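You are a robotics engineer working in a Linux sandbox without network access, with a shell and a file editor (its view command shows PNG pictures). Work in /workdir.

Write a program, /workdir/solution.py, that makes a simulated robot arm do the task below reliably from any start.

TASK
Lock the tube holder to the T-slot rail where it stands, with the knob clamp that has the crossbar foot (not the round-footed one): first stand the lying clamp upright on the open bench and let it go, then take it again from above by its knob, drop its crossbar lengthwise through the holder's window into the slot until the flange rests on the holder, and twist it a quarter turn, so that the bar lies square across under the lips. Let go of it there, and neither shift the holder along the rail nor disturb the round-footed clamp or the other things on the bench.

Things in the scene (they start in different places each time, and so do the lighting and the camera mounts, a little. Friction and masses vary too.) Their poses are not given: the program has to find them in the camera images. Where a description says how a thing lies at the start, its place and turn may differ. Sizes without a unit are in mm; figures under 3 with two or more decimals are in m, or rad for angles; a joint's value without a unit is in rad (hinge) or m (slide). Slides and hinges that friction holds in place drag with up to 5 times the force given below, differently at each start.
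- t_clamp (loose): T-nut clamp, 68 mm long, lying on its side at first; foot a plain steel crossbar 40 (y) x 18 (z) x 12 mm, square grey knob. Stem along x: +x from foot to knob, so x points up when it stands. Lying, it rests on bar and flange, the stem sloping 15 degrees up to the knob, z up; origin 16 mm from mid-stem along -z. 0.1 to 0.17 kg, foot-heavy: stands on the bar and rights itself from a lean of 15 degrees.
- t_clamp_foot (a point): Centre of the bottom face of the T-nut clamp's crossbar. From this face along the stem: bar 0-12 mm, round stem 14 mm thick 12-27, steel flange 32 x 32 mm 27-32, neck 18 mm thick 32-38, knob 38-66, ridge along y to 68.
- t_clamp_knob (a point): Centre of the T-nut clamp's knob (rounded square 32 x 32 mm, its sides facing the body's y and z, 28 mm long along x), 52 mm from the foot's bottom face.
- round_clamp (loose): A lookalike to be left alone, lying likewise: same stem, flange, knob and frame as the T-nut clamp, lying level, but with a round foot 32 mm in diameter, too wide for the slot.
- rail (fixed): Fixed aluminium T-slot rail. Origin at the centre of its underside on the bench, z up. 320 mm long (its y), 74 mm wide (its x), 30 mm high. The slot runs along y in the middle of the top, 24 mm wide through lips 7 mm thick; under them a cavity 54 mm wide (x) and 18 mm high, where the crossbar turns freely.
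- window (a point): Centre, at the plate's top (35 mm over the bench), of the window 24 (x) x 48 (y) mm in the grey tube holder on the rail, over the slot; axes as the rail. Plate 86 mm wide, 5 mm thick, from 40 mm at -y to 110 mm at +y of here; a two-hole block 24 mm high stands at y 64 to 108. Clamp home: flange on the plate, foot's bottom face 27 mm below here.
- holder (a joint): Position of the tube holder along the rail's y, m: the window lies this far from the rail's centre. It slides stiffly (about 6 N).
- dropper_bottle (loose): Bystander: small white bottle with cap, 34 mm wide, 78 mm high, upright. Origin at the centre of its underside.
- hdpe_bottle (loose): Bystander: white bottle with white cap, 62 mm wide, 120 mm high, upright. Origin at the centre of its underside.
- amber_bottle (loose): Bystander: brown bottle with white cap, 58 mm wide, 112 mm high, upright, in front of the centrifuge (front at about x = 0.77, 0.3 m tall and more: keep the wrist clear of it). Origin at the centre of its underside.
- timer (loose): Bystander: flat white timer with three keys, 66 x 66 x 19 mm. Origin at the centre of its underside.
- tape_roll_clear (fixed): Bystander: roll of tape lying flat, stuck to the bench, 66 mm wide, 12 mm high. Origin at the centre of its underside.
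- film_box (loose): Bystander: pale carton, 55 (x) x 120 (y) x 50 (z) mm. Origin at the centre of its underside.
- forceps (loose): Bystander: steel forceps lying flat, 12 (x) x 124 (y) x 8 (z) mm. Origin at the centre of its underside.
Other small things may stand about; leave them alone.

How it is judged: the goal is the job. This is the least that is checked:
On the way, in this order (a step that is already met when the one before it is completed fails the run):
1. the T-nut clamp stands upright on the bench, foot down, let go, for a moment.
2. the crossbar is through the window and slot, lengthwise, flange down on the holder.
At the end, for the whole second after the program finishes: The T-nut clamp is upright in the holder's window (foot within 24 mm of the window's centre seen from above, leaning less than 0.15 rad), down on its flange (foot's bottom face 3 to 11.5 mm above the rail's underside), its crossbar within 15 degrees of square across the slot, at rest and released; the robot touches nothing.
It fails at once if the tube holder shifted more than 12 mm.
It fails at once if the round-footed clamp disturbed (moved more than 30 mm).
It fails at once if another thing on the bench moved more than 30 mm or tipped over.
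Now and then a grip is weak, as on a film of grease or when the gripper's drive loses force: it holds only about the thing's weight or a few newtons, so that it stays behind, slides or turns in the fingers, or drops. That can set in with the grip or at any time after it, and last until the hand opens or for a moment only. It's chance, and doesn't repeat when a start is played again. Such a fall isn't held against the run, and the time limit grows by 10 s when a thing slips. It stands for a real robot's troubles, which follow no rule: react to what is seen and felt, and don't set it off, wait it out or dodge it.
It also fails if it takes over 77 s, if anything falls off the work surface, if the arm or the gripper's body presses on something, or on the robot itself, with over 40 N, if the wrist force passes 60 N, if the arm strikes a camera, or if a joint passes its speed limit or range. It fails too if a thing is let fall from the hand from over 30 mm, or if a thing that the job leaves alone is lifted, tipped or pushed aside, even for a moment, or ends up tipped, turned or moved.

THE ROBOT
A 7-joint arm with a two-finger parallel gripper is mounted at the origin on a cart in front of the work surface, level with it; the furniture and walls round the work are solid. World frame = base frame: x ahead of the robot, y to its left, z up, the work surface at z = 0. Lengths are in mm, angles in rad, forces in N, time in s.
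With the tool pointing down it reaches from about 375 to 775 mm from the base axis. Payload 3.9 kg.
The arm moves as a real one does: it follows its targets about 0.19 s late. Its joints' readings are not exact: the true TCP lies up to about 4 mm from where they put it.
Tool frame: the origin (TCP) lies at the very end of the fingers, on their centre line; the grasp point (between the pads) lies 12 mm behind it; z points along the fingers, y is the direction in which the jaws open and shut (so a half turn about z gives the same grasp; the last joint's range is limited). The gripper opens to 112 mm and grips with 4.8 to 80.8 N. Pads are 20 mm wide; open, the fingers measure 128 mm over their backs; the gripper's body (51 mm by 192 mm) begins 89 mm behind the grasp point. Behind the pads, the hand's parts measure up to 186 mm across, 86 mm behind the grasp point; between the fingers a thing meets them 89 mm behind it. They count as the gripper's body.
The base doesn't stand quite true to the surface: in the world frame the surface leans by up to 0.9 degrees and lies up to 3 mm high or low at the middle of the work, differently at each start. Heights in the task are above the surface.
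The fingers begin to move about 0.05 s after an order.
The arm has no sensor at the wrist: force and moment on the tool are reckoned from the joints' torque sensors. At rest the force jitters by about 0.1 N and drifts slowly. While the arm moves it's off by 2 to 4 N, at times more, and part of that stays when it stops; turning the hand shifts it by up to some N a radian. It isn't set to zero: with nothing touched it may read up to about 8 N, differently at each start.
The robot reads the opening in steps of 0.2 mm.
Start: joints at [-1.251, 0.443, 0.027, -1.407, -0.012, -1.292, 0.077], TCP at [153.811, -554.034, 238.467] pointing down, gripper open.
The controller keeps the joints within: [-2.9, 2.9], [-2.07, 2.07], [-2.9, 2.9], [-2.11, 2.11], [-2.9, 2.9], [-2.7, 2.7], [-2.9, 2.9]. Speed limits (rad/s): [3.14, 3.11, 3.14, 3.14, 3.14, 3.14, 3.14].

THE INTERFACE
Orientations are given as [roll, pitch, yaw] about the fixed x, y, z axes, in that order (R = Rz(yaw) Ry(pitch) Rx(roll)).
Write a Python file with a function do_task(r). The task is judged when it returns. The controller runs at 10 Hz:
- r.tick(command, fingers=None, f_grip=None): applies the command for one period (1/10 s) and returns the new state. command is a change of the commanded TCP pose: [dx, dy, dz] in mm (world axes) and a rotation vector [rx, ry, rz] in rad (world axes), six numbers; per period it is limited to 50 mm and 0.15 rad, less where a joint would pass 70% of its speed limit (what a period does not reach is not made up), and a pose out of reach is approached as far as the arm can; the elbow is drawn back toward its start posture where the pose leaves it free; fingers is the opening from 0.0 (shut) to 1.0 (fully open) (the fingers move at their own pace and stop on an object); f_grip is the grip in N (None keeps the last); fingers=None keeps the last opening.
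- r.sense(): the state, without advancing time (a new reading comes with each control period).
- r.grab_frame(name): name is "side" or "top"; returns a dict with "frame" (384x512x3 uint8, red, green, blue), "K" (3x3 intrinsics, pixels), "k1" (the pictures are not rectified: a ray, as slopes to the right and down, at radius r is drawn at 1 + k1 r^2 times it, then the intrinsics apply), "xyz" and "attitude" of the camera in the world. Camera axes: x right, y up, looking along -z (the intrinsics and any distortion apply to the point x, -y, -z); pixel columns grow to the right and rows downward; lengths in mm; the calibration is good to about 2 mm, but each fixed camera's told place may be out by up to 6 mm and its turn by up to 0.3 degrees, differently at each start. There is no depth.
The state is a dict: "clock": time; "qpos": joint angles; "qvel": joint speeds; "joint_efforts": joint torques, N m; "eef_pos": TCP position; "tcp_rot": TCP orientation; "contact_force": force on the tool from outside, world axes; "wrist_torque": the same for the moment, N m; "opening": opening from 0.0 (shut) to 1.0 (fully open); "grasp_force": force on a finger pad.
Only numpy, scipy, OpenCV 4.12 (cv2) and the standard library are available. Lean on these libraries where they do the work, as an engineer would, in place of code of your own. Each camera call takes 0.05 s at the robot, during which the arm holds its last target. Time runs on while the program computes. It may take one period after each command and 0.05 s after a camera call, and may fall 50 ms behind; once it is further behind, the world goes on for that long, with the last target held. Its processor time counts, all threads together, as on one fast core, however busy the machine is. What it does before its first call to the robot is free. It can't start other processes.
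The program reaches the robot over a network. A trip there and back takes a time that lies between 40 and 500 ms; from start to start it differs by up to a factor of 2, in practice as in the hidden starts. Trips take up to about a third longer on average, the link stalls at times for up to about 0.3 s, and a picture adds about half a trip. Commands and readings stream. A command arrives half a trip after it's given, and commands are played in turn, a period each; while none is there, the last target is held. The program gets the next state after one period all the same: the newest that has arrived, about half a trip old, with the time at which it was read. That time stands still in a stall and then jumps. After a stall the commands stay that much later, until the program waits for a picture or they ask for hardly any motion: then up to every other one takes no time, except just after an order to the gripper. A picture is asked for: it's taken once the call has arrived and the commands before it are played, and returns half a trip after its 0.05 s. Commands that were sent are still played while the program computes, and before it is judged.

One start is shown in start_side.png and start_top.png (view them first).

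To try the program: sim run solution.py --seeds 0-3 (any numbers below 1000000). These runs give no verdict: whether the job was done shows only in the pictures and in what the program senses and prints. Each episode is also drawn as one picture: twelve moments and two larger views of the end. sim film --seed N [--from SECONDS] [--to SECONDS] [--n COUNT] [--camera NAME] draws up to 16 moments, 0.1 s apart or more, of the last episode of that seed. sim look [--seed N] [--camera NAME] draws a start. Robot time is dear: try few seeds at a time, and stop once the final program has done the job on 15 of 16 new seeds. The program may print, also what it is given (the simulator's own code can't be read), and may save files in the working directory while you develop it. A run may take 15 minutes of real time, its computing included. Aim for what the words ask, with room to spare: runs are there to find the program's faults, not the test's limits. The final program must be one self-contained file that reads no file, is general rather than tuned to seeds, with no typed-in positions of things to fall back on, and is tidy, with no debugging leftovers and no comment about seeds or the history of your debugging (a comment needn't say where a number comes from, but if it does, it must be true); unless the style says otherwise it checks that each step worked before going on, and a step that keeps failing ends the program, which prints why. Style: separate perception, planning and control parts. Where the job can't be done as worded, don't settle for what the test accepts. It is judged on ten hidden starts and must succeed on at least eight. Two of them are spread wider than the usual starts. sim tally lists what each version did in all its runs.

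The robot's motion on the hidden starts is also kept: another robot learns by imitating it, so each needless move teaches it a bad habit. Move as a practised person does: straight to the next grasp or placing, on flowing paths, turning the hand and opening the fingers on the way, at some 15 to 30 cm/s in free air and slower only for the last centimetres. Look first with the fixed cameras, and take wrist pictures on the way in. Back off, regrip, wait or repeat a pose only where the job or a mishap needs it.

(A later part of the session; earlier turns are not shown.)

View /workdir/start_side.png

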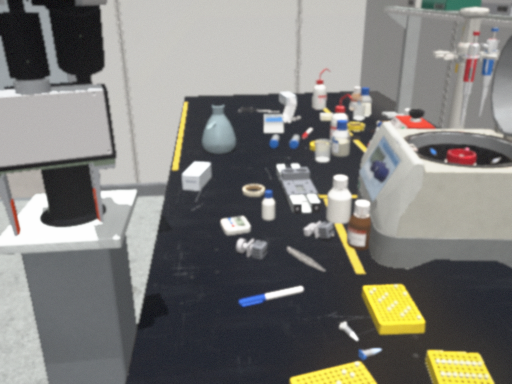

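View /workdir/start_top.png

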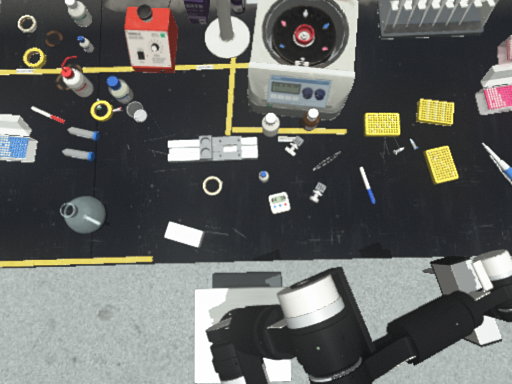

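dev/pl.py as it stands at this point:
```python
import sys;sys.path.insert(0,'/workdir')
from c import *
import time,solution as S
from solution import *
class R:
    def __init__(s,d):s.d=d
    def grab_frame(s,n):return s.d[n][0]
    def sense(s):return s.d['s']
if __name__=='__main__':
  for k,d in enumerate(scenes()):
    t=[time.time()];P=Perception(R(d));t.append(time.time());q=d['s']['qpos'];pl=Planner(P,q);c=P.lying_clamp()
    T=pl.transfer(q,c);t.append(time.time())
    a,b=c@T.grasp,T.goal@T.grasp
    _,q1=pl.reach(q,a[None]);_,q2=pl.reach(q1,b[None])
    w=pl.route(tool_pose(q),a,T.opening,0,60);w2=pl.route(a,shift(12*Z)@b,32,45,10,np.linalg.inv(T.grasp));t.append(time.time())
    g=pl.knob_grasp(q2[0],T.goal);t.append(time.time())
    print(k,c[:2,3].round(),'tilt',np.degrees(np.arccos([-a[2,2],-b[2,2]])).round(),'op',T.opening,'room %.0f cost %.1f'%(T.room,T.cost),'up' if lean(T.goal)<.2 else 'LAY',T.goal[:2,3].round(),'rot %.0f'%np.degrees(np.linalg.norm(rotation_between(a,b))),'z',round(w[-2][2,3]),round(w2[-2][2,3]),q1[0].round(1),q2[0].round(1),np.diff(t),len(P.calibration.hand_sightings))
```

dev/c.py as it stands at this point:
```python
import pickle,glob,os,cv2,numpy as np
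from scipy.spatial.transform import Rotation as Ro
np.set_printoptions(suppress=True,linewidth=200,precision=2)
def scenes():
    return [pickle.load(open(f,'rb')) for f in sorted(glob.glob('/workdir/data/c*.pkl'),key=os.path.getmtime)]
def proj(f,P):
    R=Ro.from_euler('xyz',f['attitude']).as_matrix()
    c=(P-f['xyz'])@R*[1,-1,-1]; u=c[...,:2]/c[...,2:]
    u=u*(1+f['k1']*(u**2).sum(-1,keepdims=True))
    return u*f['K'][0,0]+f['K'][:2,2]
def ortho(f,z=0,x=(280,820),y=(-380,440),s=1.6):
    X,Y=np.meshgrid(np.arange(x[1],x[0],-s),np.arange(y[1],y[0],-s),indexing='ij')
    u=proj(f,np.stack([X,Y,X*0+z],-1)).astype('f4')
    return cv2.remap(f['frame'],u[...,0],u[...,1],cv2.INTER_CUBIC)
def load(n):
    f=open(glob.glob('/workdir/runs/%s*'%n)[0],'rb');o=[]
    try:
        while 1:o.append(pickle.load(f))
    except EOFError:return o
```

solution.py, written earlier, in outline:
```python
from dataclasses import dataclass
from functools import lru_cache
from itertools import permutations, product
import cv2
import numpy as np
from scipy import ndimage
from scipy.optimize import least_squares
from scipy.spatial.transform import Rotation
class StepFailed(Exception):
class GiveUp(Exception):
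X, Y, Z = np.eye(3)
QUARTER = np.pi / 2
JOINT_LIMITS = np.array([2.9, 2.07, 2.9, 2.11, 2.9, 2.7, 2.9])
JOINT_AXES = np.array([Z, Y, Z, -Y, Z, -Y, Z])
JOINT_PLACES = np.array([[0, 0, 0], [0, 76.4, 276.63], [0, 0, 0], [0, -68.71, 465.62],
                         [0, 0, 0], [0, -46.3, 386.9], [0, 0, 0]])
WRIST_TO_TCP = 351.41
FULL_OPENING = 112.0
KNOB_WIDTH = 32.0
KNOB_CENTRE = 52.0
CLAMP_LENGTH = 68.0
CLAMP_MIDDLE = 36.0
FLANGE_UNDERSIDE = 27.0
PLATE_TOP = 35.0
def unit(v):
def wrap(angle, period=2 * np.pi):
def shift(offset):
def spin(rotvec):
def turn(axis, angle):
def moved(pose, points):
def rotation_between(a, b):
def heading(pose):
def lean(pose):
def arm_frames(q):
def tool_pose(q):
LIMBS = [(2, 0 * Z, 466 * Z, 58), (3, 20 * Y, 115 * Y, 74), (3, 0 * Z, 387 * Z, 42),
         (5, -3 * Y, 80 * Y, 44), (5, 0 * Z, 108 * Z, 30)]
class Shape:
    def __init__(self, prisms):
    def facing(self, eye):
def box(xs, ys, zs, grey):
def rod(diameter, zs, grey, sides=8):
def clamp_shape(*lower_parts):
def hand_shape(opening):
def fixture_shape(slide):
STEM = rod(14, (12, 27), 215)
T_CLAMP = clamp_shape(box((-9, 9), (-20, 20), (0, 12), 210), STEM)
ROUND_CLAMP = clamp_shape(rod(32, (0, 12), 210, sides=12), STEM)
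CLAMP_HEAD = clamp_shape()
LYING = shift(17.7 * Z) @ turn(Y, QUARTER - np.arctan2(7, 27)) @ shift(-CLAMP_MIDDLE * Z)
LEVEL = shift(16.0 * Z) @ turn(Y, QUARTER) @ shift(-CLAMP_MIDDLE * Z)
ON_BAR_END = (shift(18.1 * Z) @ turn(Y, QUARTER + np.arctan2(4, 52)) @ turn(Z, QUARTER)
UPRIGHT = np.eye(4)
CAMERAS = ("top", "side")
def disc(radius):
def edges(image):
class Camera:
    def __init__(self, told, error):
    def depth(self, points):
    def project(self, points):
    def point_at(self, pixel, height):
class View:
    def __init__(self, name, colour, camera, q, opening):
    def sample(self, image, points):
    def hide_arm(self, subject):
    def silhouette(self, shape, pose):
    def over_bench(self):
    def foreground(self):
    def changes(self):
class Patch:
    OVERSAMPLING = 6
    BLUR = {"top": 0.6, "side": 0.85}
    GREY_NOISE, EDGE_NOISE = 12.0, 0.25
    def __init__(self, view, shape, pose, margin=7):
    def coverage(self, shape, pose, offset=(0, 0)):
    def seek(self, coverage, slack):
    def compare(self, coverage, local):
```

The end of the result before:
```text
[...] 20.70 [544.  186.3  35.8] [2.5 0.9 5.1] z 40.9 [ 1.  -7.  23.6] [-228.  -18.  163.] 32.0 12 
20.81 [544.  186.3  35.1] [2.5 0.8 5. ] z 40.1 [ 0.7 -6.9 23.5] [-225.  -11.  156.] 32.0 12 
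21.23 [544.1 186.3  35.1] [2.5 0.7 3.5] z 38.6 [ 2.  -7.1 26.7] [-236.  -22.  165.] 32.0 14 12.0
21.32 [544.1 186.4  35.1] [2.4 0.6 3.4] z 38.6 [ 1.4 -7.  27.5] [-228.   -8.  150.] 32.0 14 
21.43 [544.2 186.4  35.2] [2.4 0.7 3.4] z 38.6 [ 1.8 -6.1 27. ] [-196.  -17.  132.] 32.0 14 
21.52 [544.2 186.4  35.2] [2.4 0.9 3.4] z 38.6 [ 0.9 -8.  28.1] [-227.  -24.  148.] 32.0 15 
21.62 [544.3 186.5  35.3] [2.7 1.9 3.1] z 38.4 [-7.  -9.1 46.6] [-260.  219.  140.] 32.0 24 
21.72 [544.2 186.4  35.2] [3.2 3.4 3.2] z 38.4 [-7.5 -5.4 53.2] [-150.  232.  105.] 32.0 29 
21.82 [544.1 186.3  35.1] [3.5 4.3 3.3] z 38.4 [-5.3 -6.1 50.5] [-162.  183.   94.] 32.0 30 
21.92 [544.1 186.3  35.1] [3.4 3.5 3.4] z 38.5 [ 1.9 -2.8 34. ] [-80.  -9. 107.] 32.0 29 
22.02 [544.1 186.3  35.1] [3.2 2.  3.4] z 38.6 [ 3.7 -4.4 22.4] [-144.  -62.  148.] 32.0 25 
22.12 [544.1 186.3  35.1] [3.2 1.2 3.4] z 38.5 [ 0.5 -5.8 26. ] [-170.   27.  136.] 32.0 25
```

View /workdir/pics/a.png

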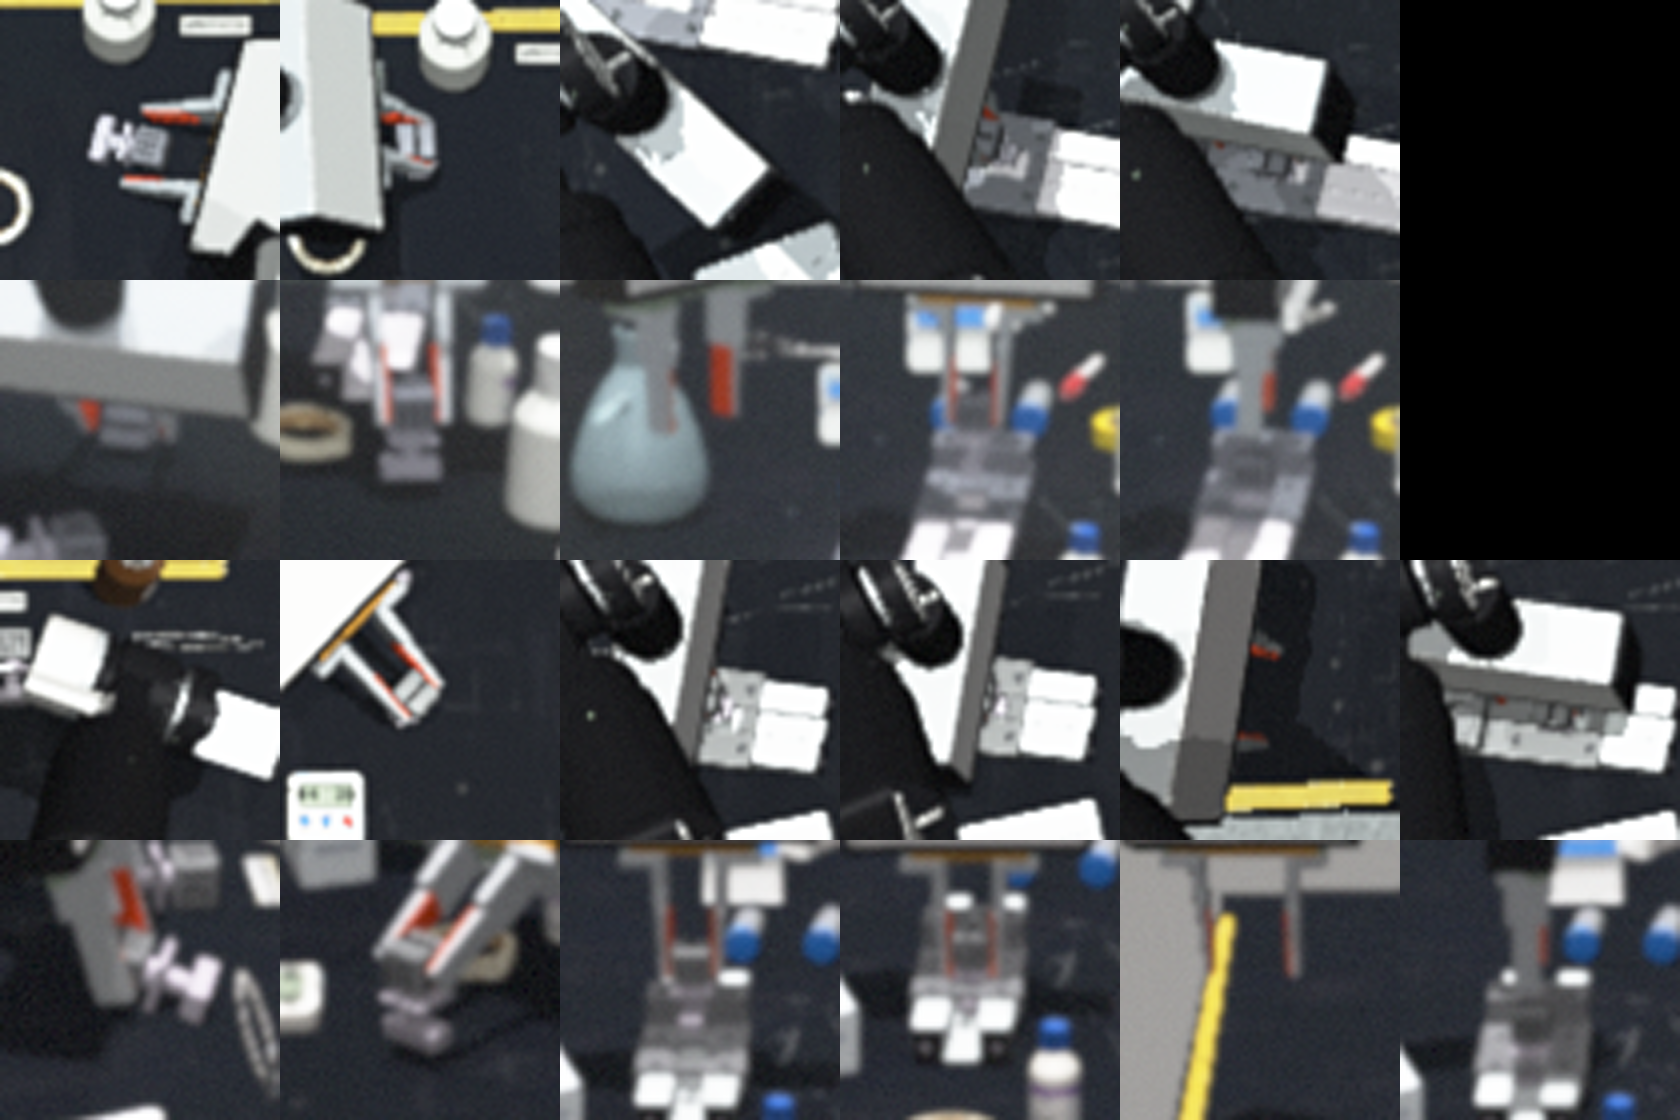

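```bash
cd /workdir; cat > dev/d.py <<'E'
from pl import *
d=scenes()[14]
P=Perception(R(d));q=d['s']['qpos'];pl=Planner(P,q);c=P.lying_clamp();print(c)
T=pl.transfer(q,c);print(T)
a,b=c@T.grasp,T.goal@T.grasp
_,q1=pl.reach(q,a[None]);_,q2=pl.reach(q1,b[None]);print(q1,q2)
for sw in (40,60,70,78,90,105):
  for k in(0,2):
    g=c@grasp_pose(48,np.radians(sw)*(k-1),k,6);print(sw,g[2,2],pl.awkwardness(g),pl.reach(q,g[None]))
E
export OPENBLAS_NUM_THREADS=1; python3 dev/d.py
cat > dev/lag.py <<'E'
import sys;sys.path.insert(0,'/workdir')
from c import *
from solution import *
for n in ('275.533','238.391'):
  L=[e for e in load(n) if e[0]=='tick'];
  for _,c,f,g,s in L:
    if (23.9<s['clock']<26.2 and n[1]=='7') or (30.2<s['clock']<32.6 and n[1]=='3'):print('%.2f'%s['clock'],np.array2string(s['qpos'],precision=3),s['eef_pos'].round(1),s['contact_force'].round(1))
E
python3 dev/lag.py
```

```text
[[  -0.13   -0.86   -0.49  407.87]
 [   0.22   -0.51    0.83 -237.86]
 [  -0.97    0.      0.25    8.77]
 [   0.      0.      0.      1.  ]]
Transfer(grasp=array([[ 0.26,  0.  ,  0.97,  5.8 ],
       [-0.  ,  1.  ,  0.  ,  0.  ],
       [-0.97, -0.  ,  0.26, 49.55],
       [ 0.  ,  0.  ,  0.  ,  1.  ]]), opening=62.0, room=np.float32(30.413813), goal=array([[  -0.23,   -0.38,   -0.89,  452.21],
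       [   0.1 ,   -0.92,    0.37, -213.33],
       [  -0.97,    0.  ,    0.25,    8.67],
       [   0.  ,    0.  ,    0.  ,    1.  ]]), cost=np.float64(3.522821159724529))
[[-0.71  0.74  0.22 -1.67  0.11 -1.2   0.46]] [[-0.52  0.8   0.24 -1.56 -0.13 -1.32  0.15]]
40 -0.8149665352715132 inf (array([inf]), array([[-0.61,  0.34,  0.98, -2.59,  2.13,  0.57,  2.08]]))
40 -0.8149665352715132 inf (array([inf]), array([[ 0.72,  1.03, -0.88, -2.46, -0.38,  0.34,  1.65]]))
60 -0.9640202234569551 inf (array([inf]), array([[ 0.28,  0.64, -0.63, -2.15,  0.52, -0.28,  3.47]]))
60 -0.9640202234569551 inf (array([inf]), array([[-0.02,  0.47, -0.25, -2.29, -0.42, -0.21,  1.19]]))
70 -0.9955339317393154 inf (array([inf]), array([[ 0.04,  0.6 , -0.49, -2.04,  0.41, -0.52,  3.46]]))
70 -0.9955339317393154 inf (array([inf]), array([[-0.35,  0.44,  0.02, -2.18, -0.16, -0.46,  0.84]]))
78 -0.9989809385179261 1.0115755472526575 (array([inf]), array([[-0.1 ,  0.63, -0.42, -1.93,  0.4 , -0.71,  3.41]]))
78 -0.9989809385179261 1.0115755472526575 (array([inf]), array([[-0.48,  0.48,  0.1 , -2.06, -0.03, -0.64,  0.67]]))
90 -0.9677765302922081 0.0 (array([inf]), array([[-0.25,  0.71, -0.35, -1.76,  0.41, -0.99,  3.35]]))
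90 -0.9677765302922081 0.0 (array([0.66]), array([[-0.61,  0.58,  0.16, -1.89,  0.06, -0.9 ,  0.54]]))
105 -0.8696291070963214 0.0 (array([inf]), array([[-0.39,  0.86, -0.29, -1.53,  0.43, -1.31,  3.32]]))
105 -0.8696291070963214 0.0 (array([0.45]), array([[-0.71,  0.74,  0.22, -1.67,  0.11, -1.2 ,  0.46]]))
23.95 [ 0.382  0.759  0.121 -1.375 -0.098 -1.012 -0.798] [608.2 253.1  53. ] [ 2.9  1.7 10.2]
24.05 [ 0.383  0.759  0.119 -1.375 -0.097 -1.012 -0.803] [608.1 253.   53. ] [4.2 2.  8.5]
24.15 [ 0.383  0.759  0.119 -1.375 -0.097 -1.012 -0.819] [608.1 253.1  53. ] [2.8 1.6 9.4]
24.24 [ 0.383  0.759  0.12  -1.375 -0.097 -1.012 -0.849] [608.  253.3  52.9] [ 3.9 -0.6 10.7]
24.35 [ 0.378  0.759  0.13  -1.375 -0.106 -1.012 -0.905] [608.6 254.8  52.9] [ 1.3  1.8 14.8]
24.44 [ 0.371  0.758  0.145 -1.375 -0.117 -1.012 -0.968] [609.6 255.7  52.7] [ 0.8  0.9 23.3]
24.54 [ 0.359  0.756  0.164 -1.379 -0.132 -1.012 -1.052] [610.1 255.9  52.7] [ 3.2  1.8 22.6]
24.64 [ 0.346  0.754  0.185 -1.384 -0.149 -1.012 -1.149] [610.3 256.2  52.7] [ 3.2  1.8 23.2]
24.75 [ 0.33   0.751  0.211 -1.39  -0.168 -1.012 -1.266] [610.6 256.5  52.7] [ 3.3  2.9 21.3]
24.84 [ 0.316  0.749  0.234 -1.396 -0.185 -1.013 -1.37 ] [610.6 256.6  52.7] [ 2.3  1.8 20.9]
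24.94 [ 0.301  0.746  0.258 -1.402 -0.204 -1.015 -1.488] [610.5 256.7  52.7] [ 1.1  3.2 21.9]
25.05 [ 0.285  0.744  0.284 -1.408 -0.223 -1.017 -1.617] [610.5 256.8  52.6] [ 2.6  4.3 21.4]
25.15 [ 0.272  0.743  0.306 -1.413 -0.239 -1.018 -1.733] [610.5 256.9  52.6] [ 3.2  4.6 20.3]
25.25 [ 0.26   0.741  0.326 -1.418 -0.254 -1.02  -1.844] [610.4 256.9  52.6] [ 0.   4.1 21.5]
25.35 [ 0.25   0.74   0.342 -1.421 -0.266 -1.022 -1.946] [610.3 257.   52.6] [ 1.   2.6 20.7]
25.45 [ 0.242  0.74   0.354 -1.424 -0.275 -1.023 -2.036] [610.3 257.   52.6] [ 0.8  3.4 20.1]
25.55 [ 0.237  0.74   0.362 -1.426 -0.28  -1.024 -2.111] [610.3 257.1  52.6] [ 0.7  4.4 20.8]
25.65 [ 0.236  0.74   0.364 -1.426 -0.282 -1.024 -2.168] [610.3 257.1  52.6] [ 1.8  5.  19.7]
25.74 [ 0.236  0.74   0.364 -1.426 -0.282 -1.024 -2.203] [610.3 257.1  52.6] [ 1.7  5.  19.9]
25.84 [ 0.237  0.739  0.361 -1.426 -0.279 -1.024 -2.224] [610.2 256.8  52.6] [ 5.   9.5 22.9]
25.95 [ 0.243  0.74   0.351 -1.425 -0.272 -1.024 -2.238] [609.4 255.8  52.3] [5.6 9.8 8.5]
25.98 [ 0.245  0.74   0.347 -1.426 -0.268 -1.024 -2.241] [608.5 255.1  51.7] [ 0.2  5.3 -2.6]
26.15 [ 0.255  0.74   0.328 -1.425 -0.256 -1.024 -2.253] [607.  252.7  51.3] [ 1.3  5.7 -0.3]
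30.22 [ 0.401  0.646 -0.008 -1.621  0.026 -0.877 -1.106] [543.5 190.8  48.7] [-0.4 -8.   1. ]
30.32 [ 0.4    0.646 -0.008 -1.621  0.026 -0.877 -1.106] [543.5 190.8  48.7] [-0.2 -8.   2.4]
30.42 [ 0.4    0.646 -0.008 -1.621  0.026 -0.877 -1.103] [543.6 190.8  48.7] [ 0.5 -7.6  2. ]
30.52 [ 0.4    0.646 -0.007 -1.621  0.026 -0.877 -1.091] [543.6 190.8  48.7] [ 1.3 -7.   2. ]
30.62 [ 0.402  0.646 -0.012 -1.621  0.029 -0.877 -1.06 ] [543.4 190.   48.8] [ 1.1 -7.1 -0.8]
30.73 [ 0.409  0.648 -0.024 -1.62   0.039 -0.877 -1.014] [542.9 188.8  48.6] [ 1.1 -5.8  2.5]
30.82 [ 0.42   0.651 -0.041 -1.616  0.053 -0.877 -0.95 ] [543.1 188.5  48.6] [ 0.1 -7.6  4.7]
30.93 [ 0.433  0.656 -0.062 -1.611  0.069 -0.878 -0.871] [543.6 188.6  48.6] [ 1.2 -7.4  2.8]
31.02 [ 0.448  0.661 -0.085 -1.605  0.088 -0.88  -0.779] [543.6 188.6  48.6] [ 1.5 -5.9  5.3]
31.12 [ 0.463  0.667 -0.108 -1.599  0.107 -0.883 -0.687] [543.6 188.6  48.6] [-0.7 -7.4  5. ]
31.23 [ 0.48   0.674 -0.136 -1.591  0.13  -0.887 -0.569] [543.4 188.6  48.6] [-0.9 -6.9  5.9]
31.32 [ 0.496  0.681 -0.16  -1.585  0.151 -0.89  -0.465] [543.4 188.7  48.6] [-1.  -6.6  6.4]
31.43 [ 0.513  0.689 -0.188 -1.578  0.174 -0.894 -0.34 ] [543.2 188.7  48.6] [-0.8 -5.8  3.9]
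31.52 [ 0.528  0.696 -0.212 -1.572  0.196 -0.898 -0.225] [543.1 188.8  48.5] [-1.3 -7.1  5.8]
31.62 [ 0.54   0.702 -0.233 -1.566  0.213 -0.901 -0.123] [543.1 188.8  48.5] [-2.2 -6.   4.1]
31.73 [ 0.553  0.708 -0.254 -1.561  0.232 -0.905 -0.008] [542.9 188.8  48.5] [-1.3 -5.8  3.9]
31.82 [ 0.562  0.713 -0.269 -1.558  0.246 -0.907  0.08 ] [542.9 188.8  48.5] [-1.  -5.6  5.6]
31.92 [ 0.569  0.717 -0.281 -1.555  0.257 -0.91   0.165] [542.8 188.9  48.5] [-2.2 -4.5  5.1]
32.02 [ 0.574  0.719 -0.289 -1.553  0.264 -0.911  0.236] [542.8 188.9  48.5] [-1.5 -4.6  5.4]
32.12 [ 0.576  0.72  -0.292 -1.552  0.267 -0.911  0.294] [542.7 189.   48.6] [-1.6 -4.9  5.4]
32.22 [ 0.576  0.72  -0.292 -1.552  0.267 -0.911  0.325] [542.7 189.   48.6] [-1.4 -4.   6.5]
32.33 [ 0.575  0.72  -0.289 -1.552  0.263 -0.912  0.346] [542.7 189.4  48.3] [-2.9 -7.1 13. ]
32.42 [ 0.571  0.719 -0.281 -1.552  0.254 -0.912  0.357] [542.8 189.4  48. ] [-6.4 -7.8 28.3]
32.52 [ 0.567  0.719 -0.271 -1.554  0.249 -0.912  0.365] [541.7 191.1  46.4] [-1.3 -4.8  1. ]
```

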